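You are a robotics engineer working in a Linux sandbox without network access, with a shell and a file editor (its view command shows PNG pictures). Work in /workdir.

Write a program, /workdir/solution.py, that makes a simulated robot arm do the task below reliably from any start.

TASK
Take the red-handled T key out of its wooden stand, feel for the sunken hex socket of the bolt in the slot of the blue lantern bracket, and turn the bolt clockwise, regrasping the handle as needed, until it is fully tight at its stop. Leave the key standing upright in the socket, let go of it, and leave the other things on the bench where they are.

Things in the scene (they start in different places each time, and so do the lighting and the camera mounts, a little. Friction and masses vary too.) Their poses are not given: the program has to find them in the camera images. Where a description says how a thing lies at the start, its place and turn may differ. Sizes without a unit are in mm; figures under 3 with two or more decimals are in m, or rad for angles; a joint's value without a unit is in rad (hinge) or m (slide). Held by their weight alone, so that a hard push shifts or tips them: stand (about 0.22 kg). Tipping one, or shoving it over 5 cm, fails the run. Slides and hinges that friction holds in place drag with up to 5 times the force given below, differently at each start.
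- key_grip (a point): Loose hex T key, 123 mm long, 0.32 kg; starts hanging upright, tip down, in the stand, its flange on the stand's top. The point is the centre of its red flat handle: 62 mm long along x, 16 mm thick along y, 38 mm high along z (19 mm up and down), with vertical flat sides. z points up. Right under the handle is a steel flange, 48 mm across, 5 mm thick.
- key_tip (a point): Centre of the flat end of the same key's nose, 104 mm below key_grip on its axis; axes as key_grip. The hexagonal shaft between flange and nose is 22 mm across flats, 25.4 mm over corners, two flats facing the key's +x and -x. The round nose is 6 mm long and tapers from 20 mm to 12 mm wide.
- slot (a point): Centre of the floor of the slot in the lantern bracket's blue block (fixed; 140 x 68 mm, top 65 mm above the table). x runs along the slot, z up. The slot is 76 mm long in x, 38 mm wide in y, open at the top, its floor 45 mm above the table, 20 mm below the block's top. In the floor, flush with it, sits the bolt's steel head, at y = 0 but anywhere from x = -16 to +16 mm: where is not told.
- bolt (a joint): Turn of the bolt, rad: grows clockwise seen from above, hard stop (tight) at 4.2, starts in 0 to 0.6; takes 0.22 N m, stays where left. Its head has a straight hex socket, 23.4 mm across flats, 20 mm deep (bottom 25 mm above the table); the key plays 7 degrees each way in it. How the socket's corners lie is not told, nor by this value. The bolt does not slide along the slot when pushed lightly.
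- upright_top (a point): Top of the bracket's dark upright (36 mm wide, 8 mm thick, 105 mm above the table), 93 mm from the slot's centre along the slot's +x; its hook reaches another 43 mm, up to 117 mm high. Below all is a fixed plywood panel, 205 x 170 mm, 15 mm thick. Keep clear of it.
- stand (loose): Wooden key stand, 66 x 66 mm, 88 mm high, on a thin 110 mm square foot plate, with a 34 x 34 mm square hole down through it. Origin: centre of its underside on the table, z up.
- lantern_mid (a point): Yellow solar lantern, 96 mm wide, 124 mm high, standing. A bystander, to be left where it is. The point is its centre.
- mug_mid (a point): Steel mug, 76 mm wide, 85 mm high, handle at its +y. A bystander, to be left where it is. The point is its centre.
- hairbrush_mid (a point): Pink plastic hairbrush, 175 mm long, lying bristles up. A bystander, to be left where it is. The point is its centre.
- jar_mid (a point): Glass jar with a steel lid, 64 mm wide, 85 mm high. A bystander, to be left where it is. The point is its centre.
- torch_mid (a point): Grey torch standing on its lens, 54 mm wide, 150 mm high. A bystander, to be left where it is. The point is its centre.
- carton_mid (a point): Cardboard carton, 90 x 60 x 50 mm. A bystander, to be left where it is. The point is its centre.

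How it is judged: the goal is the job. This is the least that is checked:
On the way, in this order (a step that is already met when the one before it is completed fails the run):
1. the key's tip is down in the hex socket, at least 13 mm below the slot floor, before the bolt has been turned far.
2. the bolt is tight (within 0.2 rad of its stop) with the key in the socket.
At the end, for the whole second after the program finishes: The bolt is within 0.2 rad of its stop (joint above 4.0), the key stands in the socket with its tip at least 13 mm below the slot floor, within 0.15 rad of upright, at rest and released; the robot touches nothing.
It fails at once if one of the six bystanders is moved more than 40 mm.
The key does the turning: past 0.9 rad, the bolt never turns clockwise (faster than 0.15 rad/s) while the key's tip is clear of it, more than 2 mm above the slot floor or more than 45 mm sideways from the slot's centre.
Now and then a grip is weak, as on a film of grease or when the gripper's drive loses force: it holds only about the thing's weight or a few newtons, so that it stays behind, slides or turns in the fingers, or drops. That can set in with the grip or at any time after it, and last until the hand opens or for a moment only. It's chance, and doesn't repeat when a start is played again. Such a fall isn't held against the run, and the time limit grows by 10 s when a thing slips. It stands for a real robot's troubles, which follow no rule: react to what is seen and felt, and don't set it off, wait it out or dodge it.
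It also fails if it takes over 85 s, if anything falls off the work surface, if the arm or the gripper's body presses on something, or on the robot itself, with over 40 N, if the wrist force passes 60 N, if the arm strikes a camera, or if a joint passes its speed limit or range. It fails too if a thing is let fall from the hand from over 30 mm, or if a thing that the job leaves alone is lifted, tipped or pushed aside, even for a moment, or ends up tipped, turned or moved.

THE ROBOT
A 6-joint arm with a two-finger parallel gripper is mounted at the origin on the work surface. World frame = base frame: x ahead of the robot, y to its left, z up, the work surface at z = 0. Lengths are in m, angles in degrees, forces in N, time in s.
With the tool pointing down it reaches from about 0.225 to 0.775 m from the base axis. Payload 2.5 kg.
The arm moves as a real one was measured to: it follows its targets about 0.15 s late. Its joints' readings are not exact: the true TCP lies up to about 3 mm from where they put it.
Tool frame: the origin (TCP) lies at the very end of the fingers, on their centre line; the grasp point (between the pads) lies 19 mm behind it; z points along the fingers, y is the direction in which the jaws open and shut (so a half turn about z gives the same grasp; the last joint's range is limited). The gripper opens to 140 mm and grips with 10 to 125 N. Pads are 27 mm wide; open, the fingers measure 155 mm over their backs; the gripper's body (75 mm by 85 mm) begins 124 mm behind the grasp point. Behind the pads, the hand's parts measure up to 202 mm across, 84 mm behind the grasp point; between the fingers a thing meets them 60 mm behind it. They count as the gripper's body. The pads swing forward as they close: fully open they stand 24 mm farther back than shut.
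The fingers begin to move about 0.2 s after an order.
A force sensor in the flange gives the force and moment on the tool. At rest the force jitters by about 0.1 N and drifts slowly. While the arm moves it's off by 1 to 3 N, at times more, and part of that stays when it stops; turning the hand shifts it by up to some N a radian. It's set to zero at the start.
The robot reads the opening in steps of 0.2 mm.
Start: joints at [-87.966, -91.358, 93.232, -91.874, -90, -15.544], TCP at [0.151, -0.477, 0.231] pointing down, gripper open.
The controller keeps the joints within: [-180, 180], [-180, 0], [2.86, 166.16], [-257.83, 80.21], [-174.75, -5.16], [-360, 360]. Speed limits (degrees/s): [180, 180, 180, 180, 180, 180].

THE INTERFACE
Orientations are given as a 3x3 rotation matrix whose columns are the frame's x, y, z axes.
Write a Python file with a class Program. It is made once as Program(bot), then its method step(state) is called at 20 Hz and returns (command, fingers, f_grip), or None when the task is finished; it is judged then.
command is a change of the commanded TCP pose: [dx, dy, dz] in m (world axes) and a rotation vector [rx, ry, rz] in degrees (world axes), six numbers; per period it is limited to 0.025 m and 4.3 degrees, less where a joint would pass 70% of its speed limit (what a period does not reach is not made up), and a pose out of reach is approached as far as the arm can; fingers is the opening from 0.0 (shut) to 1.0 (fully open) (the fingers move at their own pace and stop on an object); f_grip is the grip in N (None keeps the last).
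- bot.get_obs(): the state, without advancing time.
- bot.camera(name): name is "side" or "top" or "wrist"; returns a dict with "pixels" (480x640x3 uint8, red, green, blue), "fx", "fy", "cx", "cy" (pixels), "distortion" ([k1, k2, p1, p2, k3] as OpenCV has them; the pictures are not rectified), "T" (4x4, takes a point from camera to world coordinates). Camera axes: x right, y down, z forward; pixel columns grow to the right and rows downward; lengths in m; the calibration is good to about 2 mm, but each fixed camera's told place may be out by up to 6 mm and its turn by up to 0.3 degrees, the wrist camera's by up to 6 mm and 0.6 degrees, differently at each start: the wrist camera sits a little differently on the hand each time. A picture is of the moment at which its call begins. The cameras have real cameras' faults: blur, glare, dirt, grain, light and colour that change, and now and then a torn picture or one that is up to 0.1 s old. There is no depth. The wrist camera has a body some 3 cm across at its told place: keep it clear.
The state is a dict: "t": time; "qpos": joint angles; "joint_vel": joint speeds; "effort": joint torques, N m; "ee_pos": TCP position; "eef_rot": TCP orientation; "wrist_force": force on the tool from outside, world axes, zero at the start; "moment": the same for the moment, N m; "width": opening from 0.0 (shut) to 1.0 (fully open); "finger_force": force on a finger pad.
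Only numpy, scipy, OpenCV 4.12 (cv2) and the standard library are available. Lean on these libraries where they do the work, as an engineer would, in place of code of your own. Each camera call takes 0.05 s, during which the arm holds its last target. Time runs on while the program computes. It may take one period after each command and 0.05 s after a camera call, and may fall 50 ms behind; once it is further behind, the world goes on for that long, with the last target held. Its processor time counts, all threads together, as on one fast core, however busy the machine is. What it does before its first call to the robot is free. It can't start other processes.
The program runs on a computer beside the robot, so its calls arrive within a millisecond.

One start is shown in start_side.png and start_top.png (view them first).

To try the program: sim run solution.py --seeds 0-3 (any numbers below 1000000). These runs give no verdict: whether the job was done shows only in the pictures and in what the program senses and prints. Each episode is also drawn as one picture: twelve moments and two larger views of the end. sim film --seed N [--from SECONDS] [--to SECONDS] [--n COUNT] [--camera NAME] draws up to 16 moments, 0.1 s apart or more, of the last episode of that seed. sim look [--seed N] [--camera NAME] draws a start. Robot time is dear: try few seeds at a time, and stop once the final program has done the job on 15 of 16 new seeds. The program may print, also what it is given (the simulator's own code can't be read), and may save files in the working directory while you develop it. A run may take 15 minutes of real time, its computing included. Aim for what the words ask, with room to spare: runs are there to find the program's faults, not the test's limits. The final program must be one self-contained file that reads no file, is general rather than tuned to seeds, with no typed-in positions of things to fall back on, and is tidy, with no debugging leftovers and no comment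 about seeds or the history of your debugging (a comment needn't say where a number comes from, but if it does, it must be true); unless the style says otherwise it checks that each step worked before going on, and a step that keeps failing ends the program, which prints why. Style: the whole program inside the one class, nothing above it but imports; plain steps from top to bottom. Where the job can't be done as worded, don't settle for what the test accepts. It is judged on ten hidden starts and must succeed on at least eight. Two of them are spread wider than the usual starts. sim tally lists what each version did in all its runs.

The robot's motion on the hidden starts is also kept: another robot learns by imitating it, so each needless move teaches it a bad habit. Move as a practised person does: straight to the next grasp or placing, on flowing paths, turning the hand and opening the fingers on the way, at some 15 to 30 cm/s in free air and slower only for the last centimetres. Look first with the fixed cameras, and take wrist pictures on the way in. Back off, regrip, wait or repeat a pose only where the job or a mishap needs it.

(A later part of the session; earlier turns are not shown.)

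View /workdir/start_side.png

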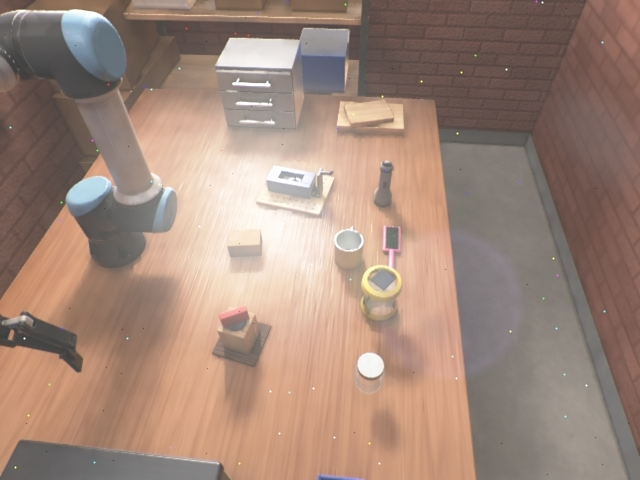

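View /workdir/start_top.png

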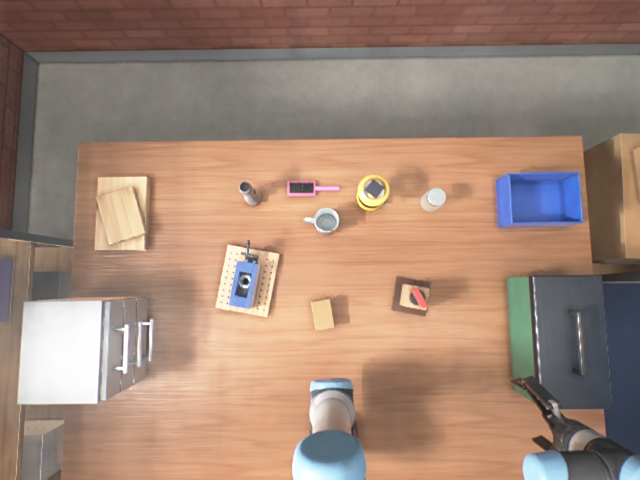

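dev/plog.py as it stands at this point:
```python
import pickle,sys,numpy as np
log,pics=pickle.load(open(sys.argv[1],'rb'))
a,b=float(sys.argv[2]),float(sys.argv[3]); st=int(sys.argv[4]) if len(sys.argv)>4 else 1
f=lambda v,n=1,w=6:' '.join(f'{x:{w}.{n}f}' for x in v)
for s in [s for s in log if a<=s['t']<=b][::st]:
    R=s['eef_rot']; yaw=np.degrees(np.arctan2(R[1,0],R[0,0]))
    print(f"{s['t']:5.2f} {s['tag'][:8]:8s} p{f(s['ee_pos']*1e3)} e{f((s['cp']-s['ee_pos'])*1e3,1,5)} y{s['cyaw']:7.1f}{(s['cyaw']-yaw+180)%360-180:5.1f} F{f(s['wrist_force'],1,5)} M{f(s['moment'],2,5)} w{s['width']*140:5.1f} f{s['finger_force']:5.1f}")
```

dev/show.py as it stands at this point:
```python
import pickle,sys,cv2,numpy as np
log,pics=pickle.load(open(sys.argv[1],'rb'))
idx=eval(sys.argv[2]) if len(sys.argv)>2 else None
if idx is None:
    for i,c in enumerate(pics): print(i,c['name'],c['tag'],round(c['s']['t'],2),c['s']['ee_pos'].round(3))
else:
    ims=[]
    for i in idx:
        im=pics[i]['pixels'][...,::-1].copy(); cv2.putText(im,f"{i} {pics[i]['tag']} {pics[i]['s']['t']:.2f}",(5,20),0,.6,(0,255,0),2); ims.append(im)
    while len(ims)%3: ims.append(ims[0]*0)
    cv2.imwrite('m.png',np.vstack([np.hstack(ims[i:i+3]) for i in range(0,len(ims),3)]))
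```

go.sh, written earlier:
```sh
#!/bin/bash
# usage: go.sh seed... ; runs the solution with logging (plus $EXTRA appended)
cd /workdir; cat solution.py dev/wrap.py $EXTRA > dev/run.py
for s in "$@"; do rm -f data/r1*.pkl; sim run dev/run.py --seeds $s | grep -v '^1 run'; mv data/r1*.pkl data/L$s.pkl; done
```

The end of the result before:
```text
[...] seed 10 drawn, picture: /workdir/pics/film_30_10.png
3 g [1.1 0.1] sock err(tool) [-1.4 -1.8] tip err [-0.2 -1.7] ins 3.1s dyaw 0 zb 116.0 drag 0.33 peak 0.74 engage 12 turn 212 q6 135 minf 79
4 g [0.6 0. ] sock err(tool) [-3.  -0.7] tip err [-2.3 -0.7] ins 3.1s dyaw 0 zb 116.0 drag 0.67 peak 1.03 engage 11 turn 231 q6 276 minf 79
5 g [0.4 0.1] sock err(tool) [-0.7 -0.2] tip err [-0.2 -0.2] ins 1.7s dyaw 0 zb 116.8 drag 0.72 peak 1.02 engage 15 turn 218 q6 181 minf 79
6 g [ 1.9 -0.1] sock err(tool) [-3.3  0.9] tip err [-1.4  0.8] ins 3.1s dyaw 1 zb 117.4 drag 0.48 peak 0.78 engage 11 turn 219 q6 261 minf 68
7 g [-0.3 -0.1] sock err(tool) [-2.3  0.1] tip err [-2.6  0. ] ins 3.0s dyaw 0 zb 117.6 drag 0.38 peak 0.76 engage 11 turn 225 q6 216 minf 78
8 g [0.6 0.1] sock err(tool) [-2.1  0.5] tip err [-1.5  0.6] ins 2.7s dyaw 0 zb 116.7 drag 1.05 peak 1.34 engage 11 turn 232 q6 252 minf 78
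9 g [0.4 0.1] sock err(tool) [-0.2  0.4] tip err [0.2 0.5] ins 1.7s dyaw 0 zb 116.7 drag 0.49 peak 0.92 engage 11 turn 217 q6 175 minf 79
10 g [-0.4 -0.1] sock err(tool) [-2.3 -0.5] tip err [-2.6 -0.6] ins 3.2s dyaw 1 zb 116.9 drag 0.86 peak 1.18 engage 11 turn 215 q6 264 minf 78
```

```bash
cd /workdir; cat > dev/v8.py <<'E'
import pickle,sys,numpy as np
np.set_printoptions(precision=1,suppress=True,linewidth=170)
for f in sys.argv[1:]:
    log,pics=pickle.load(open(f'data/L{f}.pkl','rb'))
    ins=[s for s in log if s['tag']=='insert']; T=[s for s in log if s['tag']=='tighten']
    M0=ins[0]['moment']; A=[];b=[]
    for s in T[15:]:
        R=s['eef_rot'][:2,:2]; M=s['moment']-M0; F=np.array([-M[1],M[0]])/.36
        A.append(np.c_[np.eye(2),-R]); b.append(s['ee_pos'][:2]*1e3+F/2.7)
    x=np.linalg.lstsq(np.vstack(A),np.concatenate(b),rcond=None)[0]
    R=ins[0]['eef_rot'][:2,:2]; tt=np.array([s['t'] for s in log]); pp=np.array([s['ee_pos'] for s in log]); vv=np.gradient(pp,tt,axis=0)
    print(f,'g',x[2:],'zb',round(ins[-1]['ee_pos'][2]*1e3,1))
    o=[]
    for c in pics:
        for n,r in c.get('res',[]):
            if n=='socket':
                v=np.array([np.interp(c['s']['t'],tt,vv[:,i]) for i in range(2)])
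                o.append(np.r_[R.T@(x[:2]-c['s']['ee_pos'][:2]*1e3),R.T@v*1e3,R.T@(r[0][:2]*1e3-x[:2]),r[1]*10])
    o=np.array(o); print('  dist',o[:,0],'v',o[:,2],'\n  ex',o[:,4],'ey',o[:,5],'q',o[:,6])
E
python dev/v8.py 3 4 5 6 7 8 9 10; python dev/plog.py data/L6.pkl 5.1 5.7 1;  python dev/plog.py data/L7.pkl 8.0 10.5 1
```

```text
3 g [1.1 0.1] zb 116.0
  dist [163.6 128.1  91.6  60.8  37.8  20.3] v [259.8 231.8 221.1 171.5 129.9  92.6] 
  ex [ 2.9  2.   0.8  3.7 -1.5 -1.2] ey [-2.7 -1.8 -1.6 -1.4 -2.  -1.7] q [5.4 5.3 5.5 5.7 6.3 6.5]
4 g [0.6 0. ] zb 116.0
  dist [155.1 127.2  97.1  68.5  43.7] v [198.5 188.5 190.4 172.7 142.1] 
  ex [-2.5 -2.5 -2.9 -3.  -2.8] ey [-1.2 -1.  -0.9 -0.6 -0.6] q [6.1 6.5 6.5 7.  7.1]
5 g [0.4 0.1] zb 116.8
  dist [164.8 139.1 107.3  75.9  48.6  26.9] v [170.5 186.5 208.5 190.2 158.6 117.4] 
  ex [ 0.3  1.4  1.3  0.4 -0.7 -0.7] ey [-4.1 -1.8 -1.1 -0.4 -0.1 -0.4] q [4.6 5.4 5.9 6.1 5.8 5.7]
6 g [ 1.9 -0.1] zb 117.4
  dist [171.3 136.9 102.   71.3  46.4  27. ] v [249.3 225.  213.7 177.8 142.1 105.1] 
  ex [-1.1 -2.2 -2.8 -3.1 -3.3 -3.3] ey [1.4 1.1 1.2 1.2 1.1 0.8] q [6.2 6.9 7.  7.3 7.5 7.3]
7 g [-0.3 -0.1] zb 117.6
  dist [145.8 118.8  91.4  65.6  42.7] v [191.1 178.4 172.4 157.7 135.1] 
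  ex [-1.9 -1.5 -2.1 -2.2 -2.4] ey [-0.9 -0.8 -0.1  0.2  0.1] q [7.  6.3 7.1 7.3 7.1]
8 g [0.6 0.1] zb 116.7
  dist [117.6  99.   78.9  58.8  39.3] v [127.3 127.9 130.3 129.2 118.5] 
  ex [-1.7 -1.8 -1.8 -2.  -2.2] ey [2.1 1.3 0.7 0.6 0.4] q [6.7 7.4 7.8 8.  8. ]
9 g [0.4 0.1] zb 116.7
  dist [166.6 134.1 100.1  69.6  44.3  24.5] v [233.8 216.2 210.9 179.6 145.6 107.6] 
  ex [ 1.3  1.2  0.4 -0.1 -0.2  0.2] ey [0.3 0.4 0.4 0.5 0.3 0.1] q [6.2 6.9 7.1 7.4 7.4 6.3]
10 g [-0.4 -0.1] zb 116.9
  dist [173.  138.1 102.8  71.8  46.3  26.3] v [256.2 227.1 215.5 180.8 146.3 108.3] 
  ex [-2.  -1.1 -2.  -2.1 -2.2 -2.3] ey [-0.8 -0.8 -0.4 -0.3 -0.5 -0.6] q [5.4 6.3 6.1 6.7 6.8 7. ]
 5.12 grip     p 452.8  299.0   99.2 e  0.0   0.0  -0.2 y  -44.8 -0.0 F -1.9   0.1   0.1 M-0.00  0.08 -0.02 w 50.1 f  0.0
 5.17 grip     p 452.9  299.0   99.1 e  0.0   0.0  -0.1 y  -44.8  0.0 F -2.1   0.1   0.3 M 0.00  0.08 -0.01 w 40.1 f  0.0
 5.22 grip     p 452.9  299.0   99.1 e  0.0   0.0  -0.1 y  -44.8  0.0 F -2.2   0.2   0.3 M 0.00  0.08 -0.02 w 27.7 f  0.0
 5.28 grip     p 452.9  299.0   99.0 e -0.0  -0.0  -0.0 y  -44.8  0.0 F -0.2   4.5   5.5 M 0.81 -0.24  0.00 w 15.3 f 12.7
 5.33 carry    p 453.1  299.1   99.3 e -0.2  -0.1   1.4 y  -44.8 -0.0 F -1.9   0.5   2.8 M 0.12  0.02 -0.02 w 13.4 f 79.1
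 5.38 carry    p 453.1  299.1   99.3 e -0.2  -0.1   3.0 y  -44.8 -0.0 F -1.8   0.7   3.2 M 0.10 -0.00 -0.02 w 13.4 f 79.1
 5.42 carry    p 452.9  299.0   99.5 e -0.0  -0.0   6.4 y  -44.8 -0.0 F -2.0   0.2  -2.3 M 0.02  0.04 -0.01 w 13.4 f 78.4
 5.47 carry    p 452.7  298.9  100.0 e  0.2   0.1  11.1 y  -44.8 -0.0 F -1.7   0.1  -2.6 M 0.00  0.09 -0.02 w 13.4 f 78.4
 5.53 carry    p 452.6  298.9  101.4 e  0.3   0.1  16.4 y  -44.8  0.0 F -1.9   0.5  -2.5 M 0.01  0.06 -0.02 w 13.4 f 78.4
 5.58 carry    p 452.5  298.9  104.0 e  0.3   0.1  22.0 y  -44.8  0.0 F -1.5  -0.4  -2.9 M 0.00  0.05 -0.01 w 13.4 f 78.4
 5.62 carry    p 452.5  298.9  107.9 e  0.3   0.1  27.9 y  -44.8  0.0 F -1.7   0.2  -3.2 M 0.01  0.04 -0.02 w 13.4 f 78.4
 5.67 carry    p 452.6  298.9  113.2 e  0.3   0.1  33.8 y  -44.8  0.0 F -1.4   0.9  -2.8 M 0.01  0.04 -0.03 w 13.4 f 78.4
 8.00 insert   p 547.7  223.9  134.8 e  0.3   0.0  -2.5 y   29.4  0.0 F -3.6   0.5  -3.2 M 0.02  0.07  0.05 w 13.1 f 78.0
 8.05 insert   p 547.7  223.9  134.0 e  0.3   0.0  -2.5 y   29.4 -0.0 F -3.5   0.7  -3.3 M 0.02  0.06  0.04 w 13.1 f 78.0
 8.10 insert   p 547.7  223.9  133.3 e  0.3   0.0  -2.5 y   29.4 -0.0 F -3.3   0.9  -3.7 M 0.02  0.07  0.05 w 13.1 f 78.0
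 8.15 insert   p 547.7  223.9  132.5 e  0.2   0.0  -2.5 y   29.4 -0.0 F -3.7   0.8  -3.8 M 0.03  0.04  0.04 w 13.1 f 78.0
 8.20 insert   p 547.7  223.9  131.8 e  0.2   0.0  -2.6 y   29.4  0.0 F -2.9   0.9  -3.4 M 0.13 -0.15  0.05 w 13.1 f 78.0
 8.25 insert   p 547.8  224.0  131.2 e  0.2  -0.0  -2.7 y   29.4  0.0 F -2.4   0.7  -2.7 M 0.23 -0.34  0.05 w 13.1 f 78.0
 8.30 insert   p 548.1  224.0  130.8 e -0.1  -0.1  -0.1 y   29.4 -0.0 F -3.8   0.6   6.7 M 0.14  0.29  0.04 w 13.1 f 79.2
 8.35 insert   p 548.3  224.1  130.5 e -0.5  -0.1  -0.1 y   29.4 -0.0 F -4.4   0.3  12.0 M 0.02  0.79  0.04 w 13.1 f 79.8
 8.40 insert   p 548.4  224.1  130.6 e -0.1  -0.5  -0.1 y   29.4 -0.0 F -4.8   0.4  10.4 M 0.00  0.82  0.04 w 13.1 f 79.6
 8.45 insert   p 548.3  224.1  130.7 e  0.6  -0.4  -0.1 y   29.4 -0.0 F -4.3   0.5   7.3 M 0.00  0.60  0.04 w 13.1 f 79.4
 8.50 insert   p 548.3  224.0  130.8 e  1.2   0.3  -0.1 y   29.4 -0.0 F -4.2   0.5   5.5 M 0.08  0.50  0.04 w 13.1 f 79.2
 8.55 insert   p 548.4  223.9  130.8 e  1.2   1.4  -0.1 y   29.4 -0.0 F -4.2   0.8   4.8 M 0.15  0.58  0.03 w 13.1 f 78.9
 8.60 insert   p 548.6  224.0  130.9 e  0.2   2.0  -0.1 y   29.4 -0.0 F -4.7   0.3   4.2 M 0.05  0.68  0.03 w 13.1 f 78.9
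 8.65 insert   p 548.9  224.3  130.9 e -1.1   2.0  -0.1 y   29.4 -0.0 F -4.5  -0.2   3.3 M-0.26  0.66  0.04 w 13.1 f 78.8
 8.70 insert   p 549.1  224.7  130.9 e -2.2   1.5  -0.1 y   29.4  0.0 F -3.9  -0.9   2.3 M-0.48  0.44  0.05 w 13.1 f 78.7
 8.75 insert   p 548.9  225.2  130.8 e -2.9   0.6  -0.1 y   29.4  0.0 F -2.9  -0.6   0.4 M-0.39 -0.03  0.05 w 13.1 f 78.5
 8.80 insert   p 548.4  225.5  130.8 e -3.0  -0.5  -0.1 y   29.4  0.0 F -1.8  -1.0  -0.5 M-0.59 -0.54  0.05 w 13.1 f 78.4
 8.85 insert   p 547.9  225.6  130.8 e -2.6  -1.6  -0.1 y   29.4  0.0 F -0.2  -1.0  -0.2 M-0.61 -1.06  0.04 w 13.1 f 78.5
 8.90 insert   p 547.1  225.6  130.9 e -1.7  -2.6  -0.1 y   29.4  0.0 F -2.1   0.2   2.0 M-0.08 -0.43  0.04 w 13.1 f 78.7
 8.95 insert   p 546.6  225.3  131.0 e -0.7  -3.0  -0.1 y   29.4  0.0 F -0.7   0.9   0.4 M 0.20 -0.96  0.04 w 13.1 f 78.5
 9.00 insert   p 546.3  224.7  131.0 e  0.6  -3.0  -0.1 y   29.4 -0.0 F -0.2   2.5  -0.5 M 0.61 -1.14  0.03 w 13.1 f 78.4
 9.05 insert   p 546.2  224.1  131.1 e  1.8  -2.5  -0.1 y   29.4 -0.0 F  0.0   3.4  -1.2 M 1.01 -1.23  0.03 w 13.1 f 78.3
 9.10 insert   p 546.4  223.5  131.1 e  1.1  -1.0  -0.9 y   29.4 -0.0 F -0.2   3.6  -1.9 M 1.22 -1.16  0.03 w 13.1 f 78.3
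 9.15 insert   p 546.9  222.9  131.1 e  1.7  -0.2  -0.1 y   29.4 -0.0 F -0.2   3.1  -1.4 M 1.06 -1.06  0.04 w 13.1 f 78.3
 9.20 insert   p 547.4  222.6  131.0 e  2.2   0.7  -0.1 y   29.4 -0.0 F -1.3   3.2   0.9 M 0.97 -0.73  0.04 w 13.1 f 78.6
 9.25 insert   p 547.8  222.7  131.0 e  2.5   1.4  -0.1 y   29.4 -0.0 F -2.5   2.9   1.2 M 0.83 -0.35  0.04 w 13.1 f 78.6
 9.30 insert   p 548.2  222.9  131.0 e  2.3   2.2  -0.1 y   29.4 -0.0 F -3.6   1.9   1.2 M 0.51  0.04  0.04 w 13.1 f 78.6
 9.35 insert   p 548.9  223.2  131.0 e  1.6   2.9  -0.1 y   29.4  0.0 F -4.3   0.9   1.6 M 0.09  0.44  0.04 w 13.1 f 78.7
 9.40 insert   p 549.5  223.7  131.0 e  0.5   3.2  -0.1 y   29.5  0.1 F -4.9  -0.1   1.8 M-0.30  0.57  0.04 w 13.1 f 78.7
 9.45 insert   p 549.9  224.3  131.0 e -0.8   3.1  -0.1 y   29.7  0.3 F -4.5  -0.4   0.6 M-0.40  0.28  0.05 w 13.1 f 78.5
 9.50 insert   p 550.0  225.1  130.8 e -0.5   1.3  -0.7 y   29.7  0.3 F -3.4   0.6  -3.8 M 0.14 -0.04  0.05 w 13.1 f 78.0
 9.55 insert   p 549.7  225.9  130.5 e -0.1   0.3  -1.2 y   29.7  0.2 F -3.5   1.2  -3.7 M 0.04  0.08  0.05 w 13.1 f 78.0
 9.60 insert   p 549.5  226.3  130.4 e  0.1  -0.1  -1.8 y   29.7  0.1 F -3.0   0.3  -3.3 M-0.35 -0.20  0.05 w 13.1 f 78.0
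 9.65 insert   p 549.5  226.3  130.0 e  0.1  -0.1  -2.2 y   29.7  0.1 F -3.0  -0.3  -3.2 M-0.38 -0.22  0.04 w 13.1 f 78.0
 9.70 insert   p 549.5  226.2  129.5 e  0.1  -0.0  -2.4 y   29.7  0.0 F -2.6  -0.2  -3.2 M-0.33 -0.24  0.04 w 13.1 f 78.0
 9.75 insert   p 549.5  226.1  128.9 e  0.1   0.0  -2.5 y   29.7  0.0 F -2.7  -0.1  -3.5 M-0.30 -0.26  0.05 w 13.1 f 78.0
 9.80 insert   p 549.5  226.1  128.2 e  0.1   0.0  -2.6 y   29.7  0.0 F -2.8  -0.3  -3.6 M-0.29 -0.28  0.05 w 13.1 f 78.0
 9.85 insert   p 549.5  226.1  127.5 e  0.1   0.0  -2.6 y   29.7  0.0 F -2.3  -0.0  -3.4 M-0.26 -0.29  0.04 w 13.1 f 78.0
 9.90 insert   p 549.5  226.0  126.7 e  0.1   0.0  -3.1 y   29.7  0.0 F -2.2  -0.2  -3.5 M-0.22 -0.29  0.05 w 13.1 f 78.0
 9.95 insert   p 549.5  226.0  126.0 e  0.2   0.0  -3.6 y   29.7  0.0 F -2.4  -0.1  -2.9 M-0.19 -0.29  0.04 w 13.1 f 78.0
10.00 insert   p 549.5  226.0  125.2 e  0.2   0.0  -4.0 y   29.7  0.0 F -2.5   0.5  -3.3 M-0.18 -0.26  0.04 w 13.1 f 78.0
10.05 insert   p 549.5  225.9  124.2 e  0.2   0.0  -4.3 y   29.7  0.0 F -2.3   0.3  -3.5 M-0.16 -0.23  0.03 w 13.1 f 78.0
10.10 insert   p 549.5  225.9  123.0 e  0.2   0.0  -4.4 y   29.7  0.0 F -2.9   0.4  -3.4 M-0.15 -0.21  0.04 w 13.1 f 78.0
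10.15 insert   p 549.5  225.9  121.9 e  0.2   0.0  -4.0 y   29.7  0.0 F -3.0   0.1  -3.8 M-0.14 -0.19  0.04 w 13.1 f 78.0
10.20 insert   p 549.5  225.9  120.6 e  0.2   0.0  -3.5 y   29.7  0.0 F -3.2   0.1  -4.0 M-0.14 -0.18  0.05 w 13.1 f 78.0
10.25 insert   p 549.5  225.9  119.5 e  0.2   0.1  -3.1 y   29.7  0.0 F -2.8   0.7  -4.0 M-0.13 -0.17  0.04 w 13.1 f 78.0
10.30 insert   p 549.5  225.9  118.5 e  0.2   0.1  -2.9 y   29.7  0.0 F -2.8   0.6  -3.5 M-0.13 -0.17  0.04 w 13.1 f 78.0
10.35 insert   p 549.6  225.8  117.6 e  0.2   0.1  -2.7 y   29.7  0.0 F -3.1   0.5  -4.1 M-0.12 -0.15  0.03 w 13.1 f 78.0
10.40 tighten  p 549.8  225.9  117.1 e -0.1  -0.0   0.7 y   29.2 -0.5 F -5.1  -0.5   8.3 M-0.21  0.61  0.05 w 13.1 f 79.3
10.45 tighten  p 550.1  225.9  117.0 e -0.7  -0.1   0.8 y   28.2 -1.5 F -6.3  -0.2  15.2 M-0.34  1.35  0.05 w 13.1 f 80.1
10.50 tighten  p 550.0  225.9  117.1 e -0.8  -0.2   0.7 y   26.7 -2.9 F -5.7  -0.4   7.9 M-0.41  1.05  0.05 w 13.1 f 79.4
```

```bash
cd /workdir; sim tally; cat > dev/scan.py <<'E'
import pickle,sys,numpy as np
for f in sys.argv[1:]:
    log,pics=pickle.load(open(f'data/L{f}.pkl','rb'))
    H=[s for s in log if s['tag'] in('carry','insert','tighten')][2:]
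    w=np.array([s['width']*140 for s in H]); ff=np.array([s['finger_force'] for s in H])
    print(f,f'w {w.min():.1f} {w.max():.1f} f {ff.min():.1f} {ff.max():.1f}', [(round(s['t'],2),s['tag'],round(s['width']*140,1),round(s['finger_force'],1)) for s in H if s['finger_force']<75][:8])
E
python dev/scan.py 0 1 2 3 4 5 6 7 8 9 10 11 18 37
```

```text
version 1, dev/probe.py: 10 runs, on seeds 0-2,9,11,18,22,32,37,39; peak wrist force 0 N, highest fall 0 mm, largest shift of a thing to be left alone 0 mm
version 2, dev/ex1.py: 1 runs, on seeds 1; peak wrist force 17 N, highest fall 0 mm, largest shift of a thing to be left alone 1 mm
version 3, dev/ex2.py: 4 runs, on seeds 2,11,18,37; peak wrist force 10 N, highest fall 0 mm, largest shift of a thing to be left alone 1 mm
version 4, dev/run.py: 1 runs, on seeds 1; peak wrist force 20 N, highest fall 0 mm, largest shift of a thing to be left alone 0 mm
version 5, dev/run.py: 6 runs, on seeds 0-2,11,18,37; peak wrist force 19 N, highest fall 0 mm, largest shift of a thing to be left alone 0 mm
version 6, dev/run.py: 8 runs, on seeds 3-10; peak wrist force 18 N, highest fall 0 mm, largest shift of a thing to be left alone 0 mm
The program as it stands hasn't run.
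0 w 13.1 13.4 f 78.0 80.9 []
1 w 13.4 13.4 f 78.3 80.9 []
2 w 13.1 13.4 f 78.3 80.4 []
3 w 13.4 13.4 f 78.7 81.4 []
4 w 13.4 13.4 f 78.9 81.4 []
5 w 13.4 13.4 f 78.6 80.7 []
6 w 13.4 13.6 f 68.4 78.4 [(6.03, 'carry', 13.4, 74.8), (6.08, 'carry', 13.6, 71.3), (6.12, 'carry', 13.6, 70.8), (6.17, 'carry', 13.6, 70.7), (6.22, 'carry', 13.6, 70.7), (6.28, 'carry', 13.6, 70.7), (6.33, 'carry', 13.6, 70.7), (6.38, 'carry', 13.6, 70.7)]
7 w 13.1 13.1 f 77.9 80.1 []
8 w 13.1 13.4 f 78.4 80.8 []
9 w 13.4 13.4 f 78.8 80.7 []
10 w 13.1 13.4 f 78.4 80.7 []
11 w 13.4 13.4 f 78.2 80.7 []
18 w 13.1 13.1 f 77.9 80.0 []
37 w 13.4 13.4 f 78.8 81.7 []
```

```bash
cd /workdir; python dev/plog.py data/L6.pkl 5.8 7.2 1; python dev/plog.py data/L6.pkl 7.2 18.5 8; python dev/show.py data/L6.pkl | tail -12;  python dev/show.py data/L6.pkl "[9,10,11,13,15,16]"
```

View /workdir/m.png

```text
 5.83 carry    p 452.8  299.0  138.3 e  0.1   0.0  48.5 y  -44.8 -0.0 F -3.1   0.2  -3.9 M-0.00  0.05 -0.02 w 13.4 f 78.4
 5.88 carry    p 452.9  299.0  149.5 e -0.1  -0.5  50.7 y  -44.8 -0.0 F -1.2   0.7  -3.6 M 0.01  0.05 -0.02 w 13.4 f 78.4
 5.92 carry    p 453.1  299.1  161.8 e -0.4  -3.0  51.7 y  -44.8 -0.0 F -2.3   1.2  -2.9 M 0.02  0.05 -0.01 w 13.4 f 78.4
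 5.97 carry    p 453.2  299.0  174.6 e -1.0  -8.6  51.1 y  -44.8 -0.0 F -1.8   1.8  -2.6 M 0.08  0.03 -0.03 w 13.4 f 78.4
 6.03 carry    p 453.2  298.4  187.7 e -1.8 -17.2  47.7 y  -44.8 -0.0 F -2.3  -0.3  -3.2 M 0.16  0.04 -0.03 w 13.4 f 74.8
 6.08 carry    p 453.1  296.5  200.7 e -2.7 -27.3  40.8 y  -44.8 -0.0 F -2.9   1.8  -0.8 M 0.27  0.03 -0.01 w 13.6 f 71.3
 6.12 carry    p 452.9  292.5  213.0 e -3.4 -36.4  31.3 y  -44.8 -0.0 F -2.3   1.7  -1.3 M 0.35  0.03 -0.03 w 13.6 f 70.8
 6.17 carry    p 452.4  285.8  223.7 e -4.1 -43.1  21.0 y  -44.8 -0.0 F -2.2   1.9  -1.6 M 0.32  0.01 -0.03 w 13.6 f 70.7
 6.22 carry    p 451.8  276.7  232.1 e -4.5 -47.4  12.4 y  -44.8 -0.0 F -2.8   1.9   0.4 M 0.25  0.03 -0.05 w 13.6 f 70.7
 6.28 carry    p 450.9  265.6  237.6 e -4.6 -49.9   6.6 y  -44.8 -0.0 F -1.8   1.3   0.4 M 0.16  0.06 -0.04 w 13.6 f 70.7
 6.33 carry    p 449.9  253.5  240.9 e -4.7 -51.2   3.0 y  -44.8 -0.0 F -1.9   1.9  -2.0 M 0.10  0.04 -0.03 w 13.6 f 70.7
 6.38 carry    p 448.8  240.7  242.6 e -4.8 -51.8   1.0 y  -44.8 -0.0 F -2.5   1.4  -1.8 M 0.05  0.06 -0.04 w 13.6 f 70.7
 6.42 carry    p 447.7  227.6  243.3 e -4.7 -52.1  -0.0 y  -44.8 -0.0 F -1.6   2.8  -1.8 M 0.04  0.06 -0.03 w 13.6 f 70.7
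 6.47 carry    p 446.6  214.3  243.6 e -4.7 -52.3  -0.5 y  -44.8 -0.0 F -2.0   1.2  -3.1 M 0.03  0.06 -0.04 w 13.6 f 70.7
 6.53 carry    p 445.5  200.9  243.5 e -4.7 -52.4  -0.8 y  -44.8 -0.0 F -2.7   0.5  -3.1 M 0.02  0.06 -0.03 w 13.6 f 70.7
 6.58 carry    p 444.5  187.5  243.4 e -4.7 -52.4  -1.0 y  -44.8 -0.0 F -1.6  -0.2  -3.0 M 0.02  0.05 -0.04 w 13.6 f 70.7
 6.62 carry    p 443.4  174.1  243.2 e -4.7 -52.5  -1.0 y  -44.8 -0.0 F -2.6  -1.1  -3.3 M 0.01  0.07 -0.02 w 13.6 f 70.7
 6.67 carry    p 442.3  160.6  242.9 e -4.7 -52.5  -1.1 y  -44.8 -0.0 F -1.7   0.3  -2.7 M 0.01  0.06 -0.03 w 13.6 f 70.7
 6.72 carry    p 441.2  147.2  242.6 e -4.7 -52.5  -1.1 y  -44.8 -0.0 F -1.3   2.3  -2.4 M 0.03  0.06 -0.05 w 13.6 f 70.7
 6.78 carry    p 440.2  133.8  242.3 e -4.7 -52.5  -1.1 y  -44.8 -0.0 F -1.1   0.8  -1.6 M 0.02  0.07 -0.03 w 13.6 f 70.7
 6.83 carry    p 439.1  120.3  242.0 e -4.7 -52.6  -1.1 y  -44.8 -0.0 F -1.1   0.1  -1.2 M 0.02  0.06 -0.03 w 13.6 f 70.7
 6.88 carry    p 438.0  106.9  241.7 e -4.7 -52.6  -1.1 y  -44.8 -0.0 F -1.4  -0.2  -2.3 M 0.02  0.06 -0.03 w 13.6 f 70.7
 6.92 carry    p 437.0   93.5  241.4 e -4.7 -52.6  -1.1 y  -44.8 -0.0 F -1.2   0.2  -1.3 M 0.02  0.06 -0.03 w 13.6 f 70.7
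 6.97 carry    p 435.9   80.0  241.1 e -4.7 -52.6  -1.0 y  -44.8 -0.0 F -1.9   0.3  -1.0 M 0.02  0.06 -0.03 w 13.6 f 70.7
 7.03 carry    p 434.8   66.6  240.8 e -4.7 -52.6  -1.0 y  -44.8 -0.0 F -2.7   1.1  -2.3 M 0.02  0.07 -0.04 w 13.6 f 70.7
 7.08 carry    p 433.7   53.2  240.5 e -4.7 -52.7  -1.0 y  -44.8 -0.0 F -2.9   1.3  -1.9 M 0.02  0.05 -0.04 w 13.6 f 70.7
 7.12 carry    p 432.7   39.7  240.2 e -4.8 -52.7  -1.0 y  -44.8 -0.0 F -2.0   1.0  -1.2 M 0.01  0.07 -0.03 w 13.6 f 70.7
 7.17 carry    p 431.6   26.3  239.9 e -4.8 -52.7  -1.0 y  -44.8 -0.0 F -1.7   0.3  -1.8 M 0.01  0.06 -0.03 w 13.6 f 70.7
 7.22 carry    p 430.5   12.9  239.6 e -4.8 -52.7  -1.0 y  -44.8 -0.0 F -1.8   0.8  -3.6 M 0.02  0.06 -0.04 w 13.6 f 70.7
 7.62 carry    p 423.4  -94.6  236.8 e  4.4 -62.9  -4.1 y  -46.1 -1.3 F -1.3   0.6  -3.6 M 0.01  0.11 -0.03 w 13.6 f 70.7
 8.22 carry    p 458.5 -214.4  222.2 e 18.3 -27.3 -14.0 y  -63.1 -7.3 F -1.1   1.8  -2.2 M 0.11  0.08 -0.02 w 13.6 f 70.7
 8.72 carry    p 482.2 -250.2  186.7 e  1.2  -1.8 -14.6 y  -73.7 -2.8 F -0.3  -0.3  -1.6 M-0.03  0.00 -0.01 w 13.6 f 70.7
 9.12 carry    p 483.3 -251.9  160.1 e  0.1  -0.1  -9.0 y  -73.6  0.0 F  0.0   0.3  -2.1 M-0.00  0.01  0.00 w 13.6 f 70.7
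 9.53 insert   p 483.2 -251.9  144.2 e  0.1  -0.1  -3.7 y  -73.6 -0.0 F -0.2  -0.1  -2.5 M 0.00  0.01  0.01 w 13.6 f 70.7
 9.93 insert   p 483.3 -251.9  137.2 e  0.1  -0.1  -2.7 y  -73.6 -0.0 F -0.6   0.3  -2.0 M 0.00  0.02 -0.01 w 13.6 f 70.7
10.32 insert   p 483.3 -252.0  131.2 e  0.1  -0.1  -2.7 y  -73.6  0.0 F -0.4  -0.4  -1.9 M-0.12 -0.01 -0.00 w 13.6 f 70.5
10.72 insert   p 483.5 -253.3  130.4 e  2.1   0.4  -0.1 y  -73.6 -0.0 F -0.5   0.0   2.2 M 0.11  0.05 -0.00 w 13.6 f 70.1
11.12 insert   p 483.9 -250.5  130.5 e -3.0  -1.0  -0.1 y  -73.6  0.0 F  0.2  -0.9   2.6 M-0.25 -0.16  0.01 w 13.6 f 70.0
11.53 insert   p 483.1 -254.2  130.6 e  2.7   1.3  -0.1 y  -73.1  0.5 F -0.5   0.3   2.1 M 0.07  0.25 -0.01 w 13.6 f 69.7
11.93 insert   p 485.1 -252.8  127.9 e  0.0  -0.0  -2.7 y  -72.8  0.0 F  0.1  -0.7  -2.0 M-0.12  0.01 -0.00 w 13.6 f 68.8
12.32 insert   p 485.0 -252.7  120.4 e  0.1  -0.1  -3.7 y  -72.8  0.0 F  0.3  -0.7  -1.9 M-0.12 -0.01  0.01 w 13.6 f 68.7
12.72 tighten  p 484.9 -252.8  116.9 e  0.1  -0.0   0.7 y  -80.3 -6.3 F -0.8  -0.6  -2.3 M-0.11 -0.01  0.01 w 13.6 f 69.3
13.12 tighten  p 485.0 -252.7  117.4 e  0.1  -0.1   0.2 y -109.3-14.6 F  2.8  -0.5  -2.4 M-0.14 -0.34  0.71 w 13.6 f 68.6
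13.53 tighten  p 485.5 -252.9  117.5 e  0.2  -0.2   0.0 y -139.3-14.8 F  2.8  -2.3  -2.7 M-0.36 -0.68  0.69 w 13.6 f 68.8
13.93 tighten  p 486.3 -253.4  117.6 e  0.2  -0.2  -0.0 y -169.3-14.8 F  2.5  -5.8  -2.2 M-0.58 -0.47  0.62 w 13.6 f 68.8
14.32 tighten  p 486.8 -254.2  117.6 e  0.1  -0.3  -0.0 y -199.3-14.8 F  0.7  -6.1  -0.7 M-0.79 -0.18  0.56 w 13.6 f 68.9
14.72 tighten  p 486.9 -255.1  117.6 e -0.0  -0.3  -0.0 y -229.3-14.8 F -0.9  -8.0   0.4 M-0.74  0.17  0.51 w 13.6 f 68.9
15.12 tighten  p 486.6 -256.0  117.6 e -0.1  -0.2  -0.0 y -259.3-14.8 F -3.0  -6.6   0.4 M-0.58  0.54  0.49 w 13.6 f 69.0
15.53 tighten  p 485.9 -256.5  117.6 e -0.3  -0.2   0.0 y -282.2 -9.2 F -5.6  -6.4   1.0 M-0.27  0.71  0.46 w 13.6 f 69.0
15.93 tighten  p 485.2 -256.7  117.6 e -0.2  -0.1   0.0 y -292.7 -5.0 F -5.6  -4.9   0.1 M-0.06  0.45  0.46 w 13.6 f 69.1
16.32 tighten  p 484.9 -256.7  117.6 e -0.1  -0.1   0.0 y -302.7 -5.0 F -5.5  -4.5   0.2 M 0.04  0.40  0.47 w 13.6 f 69.0
16.73 let_go   p 484.6 -256.7  117.6 e -0.0  -0.1   0.0 y -297.5  1.4 F -4.7  -4.4   0.1 M 0.03  0.17 -0.05 w 13.6 f 68.8
17.12 let_go   p 484.4 -256.7  119.8 e  0.1  -0.1  15.7 y -297.5  0.0 F -4.5  -4.6  -0.6 M-0.13  0.15 -0.22 w 50.1 f  0.0
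17.52 let_go   p 484.6 -256.8  154.7 e -0.1   0.1  14.2 y -297.5 -0.0 F -4.1  -4.8  -0.5 M-0.13  0.14 -0.23 w 50.1 f  0.0
17.93 let_go   p 484.6 -256.8  179.1 e -0.0   0.0   7.5 y -297.5 -0.0 F -4.8  -5.5   0.0 M-0.14  0.14 -0.22 w 50.1 f  0.0
6 wrist reach_for_key 3.98 [0.453 0.293 0.168]
7 wrist reach_for_key 4.12 [0.453 0.297 0.15 ]
8 wrist reach_for_key 4.28 [0.453 0.298 0.135]
9 wrist carry 7.62 [ 0.423 -0.095  0.237]
10 wrist carry 7.78 [ 0.425 -0.13   0.235]
11 wrist carry 7.92 [ 0.432 -0.164  0.232]
12 wrist carry 8.07 [ 0.444 -0.193  0.227]
13 wrist carry 8.22 [ 0.459 -0.214  0.222]
14 wrist carry 8.38 [ 0.47  -0.231  0.215]
15 wrist job 18.23 [ 0.485 -0.257  0.187]
16 side job 18.27 [ 0.485 -0.257  0.187]
17 top job 18.32 [ 0.485 -0.257  0.187]
```

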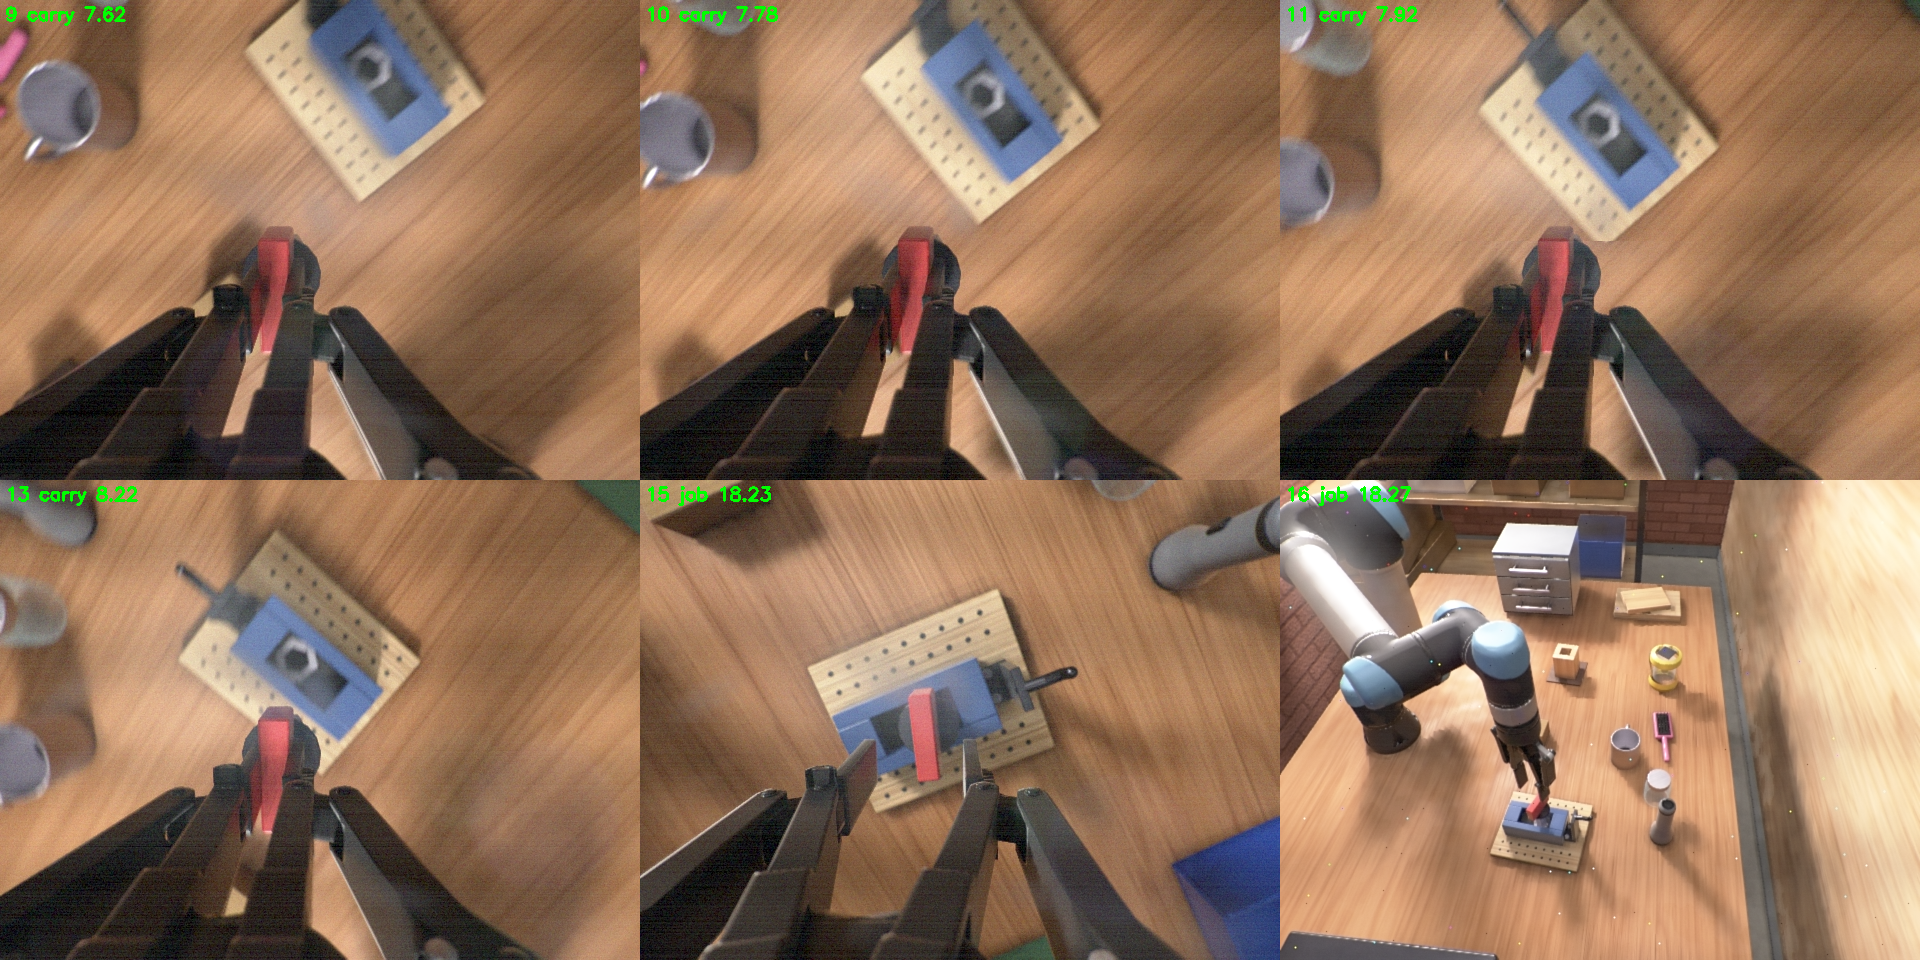

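```bash
cd /workdir; cat > dev/drop.py <<'E'


_Logged = Program
class Program(_Logged):
    _t0=None
    def step(self,state):
        if self._t0 is not None and state['t']>self._t0+1.6:
            self.script=iter(())
            if state['t']<self._t0+2.6: return [0]*6,0.0,80
        r=super().step(state)
        if r is None: return r
        if self._t0 is None and self._tag=='carry' and np.hypot(*(state['ee_pos'][:2]-self.key[:2]))>0.35*np.hypot(*(self.slot[:2]-self.key[:2])): self._t0=state['t']
        if self._t0 is not None:
            self.script=iter([1]*100) if state['t']>self._t0+.4 else self.script
            return r[0],(0.125 if state['t']<self._t0+.3 else 0),80
        return r
E
EXTRA=dev/drop.py dev/go.sh 3 5 8 10 | grep -v -e peaks -e printed; python - <<'E'
import pickle,cv2,numpy as np
ims=[]
for s in (3,5,8,10):
    log,pics=pickle.load(open(f'/workdir/data/L{s}.pkl','rb'))
    ims.append(np.hstack([pics[-3]['pixels'],cv2.resize(pics[-2]['pixels'][130:370,150:470],None,fx=2,fy=2)])[...,::-1])
cv2.imwrite('/workdir/m.png',np.vstack(ims))
E
sim tally | tail -2
```

View /workdir/m.png

```text
seed 3: ran (9.56 s, 0.31 s of it while the program computed)
    reach_for_key@0.0 grip@3.5 carry@3.9 @6.0
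seed 3 drawn, picture: /workdir/pics/film_31_3.png
seed 5: ran (9.31 s, 0.26 s of it while the program computed)
    reach_for_key@0.0 grip@3.4 carry@3.8 @5.8
seed 5 drawn, picture: /workdir/pics/film_32_5.png
seed 8: ran (10.25 s, 0.25 s of it while the program computed)
    reach_for_key@0.0 grip@4.5 carry@5.0 @6.7
seed 8 drawn, picture: /workdir/pics/film_33_8.png
seed 10: ran (10.49 s, 0.24 s of it while the program computed)
    reach_for_key@0.0 grip@4.6 carry@5.0 @6.9
seed 10 drawn, picture: /workdir/pics/film_34_10.png
version 7, dev/run.py: 4 runs, on seeds 3,5,8,10; peak wrist force 6 N, highest fall 125 mm, largest shift of a thing to be left alone 1 mm
The program as it stands hasn't run.
```

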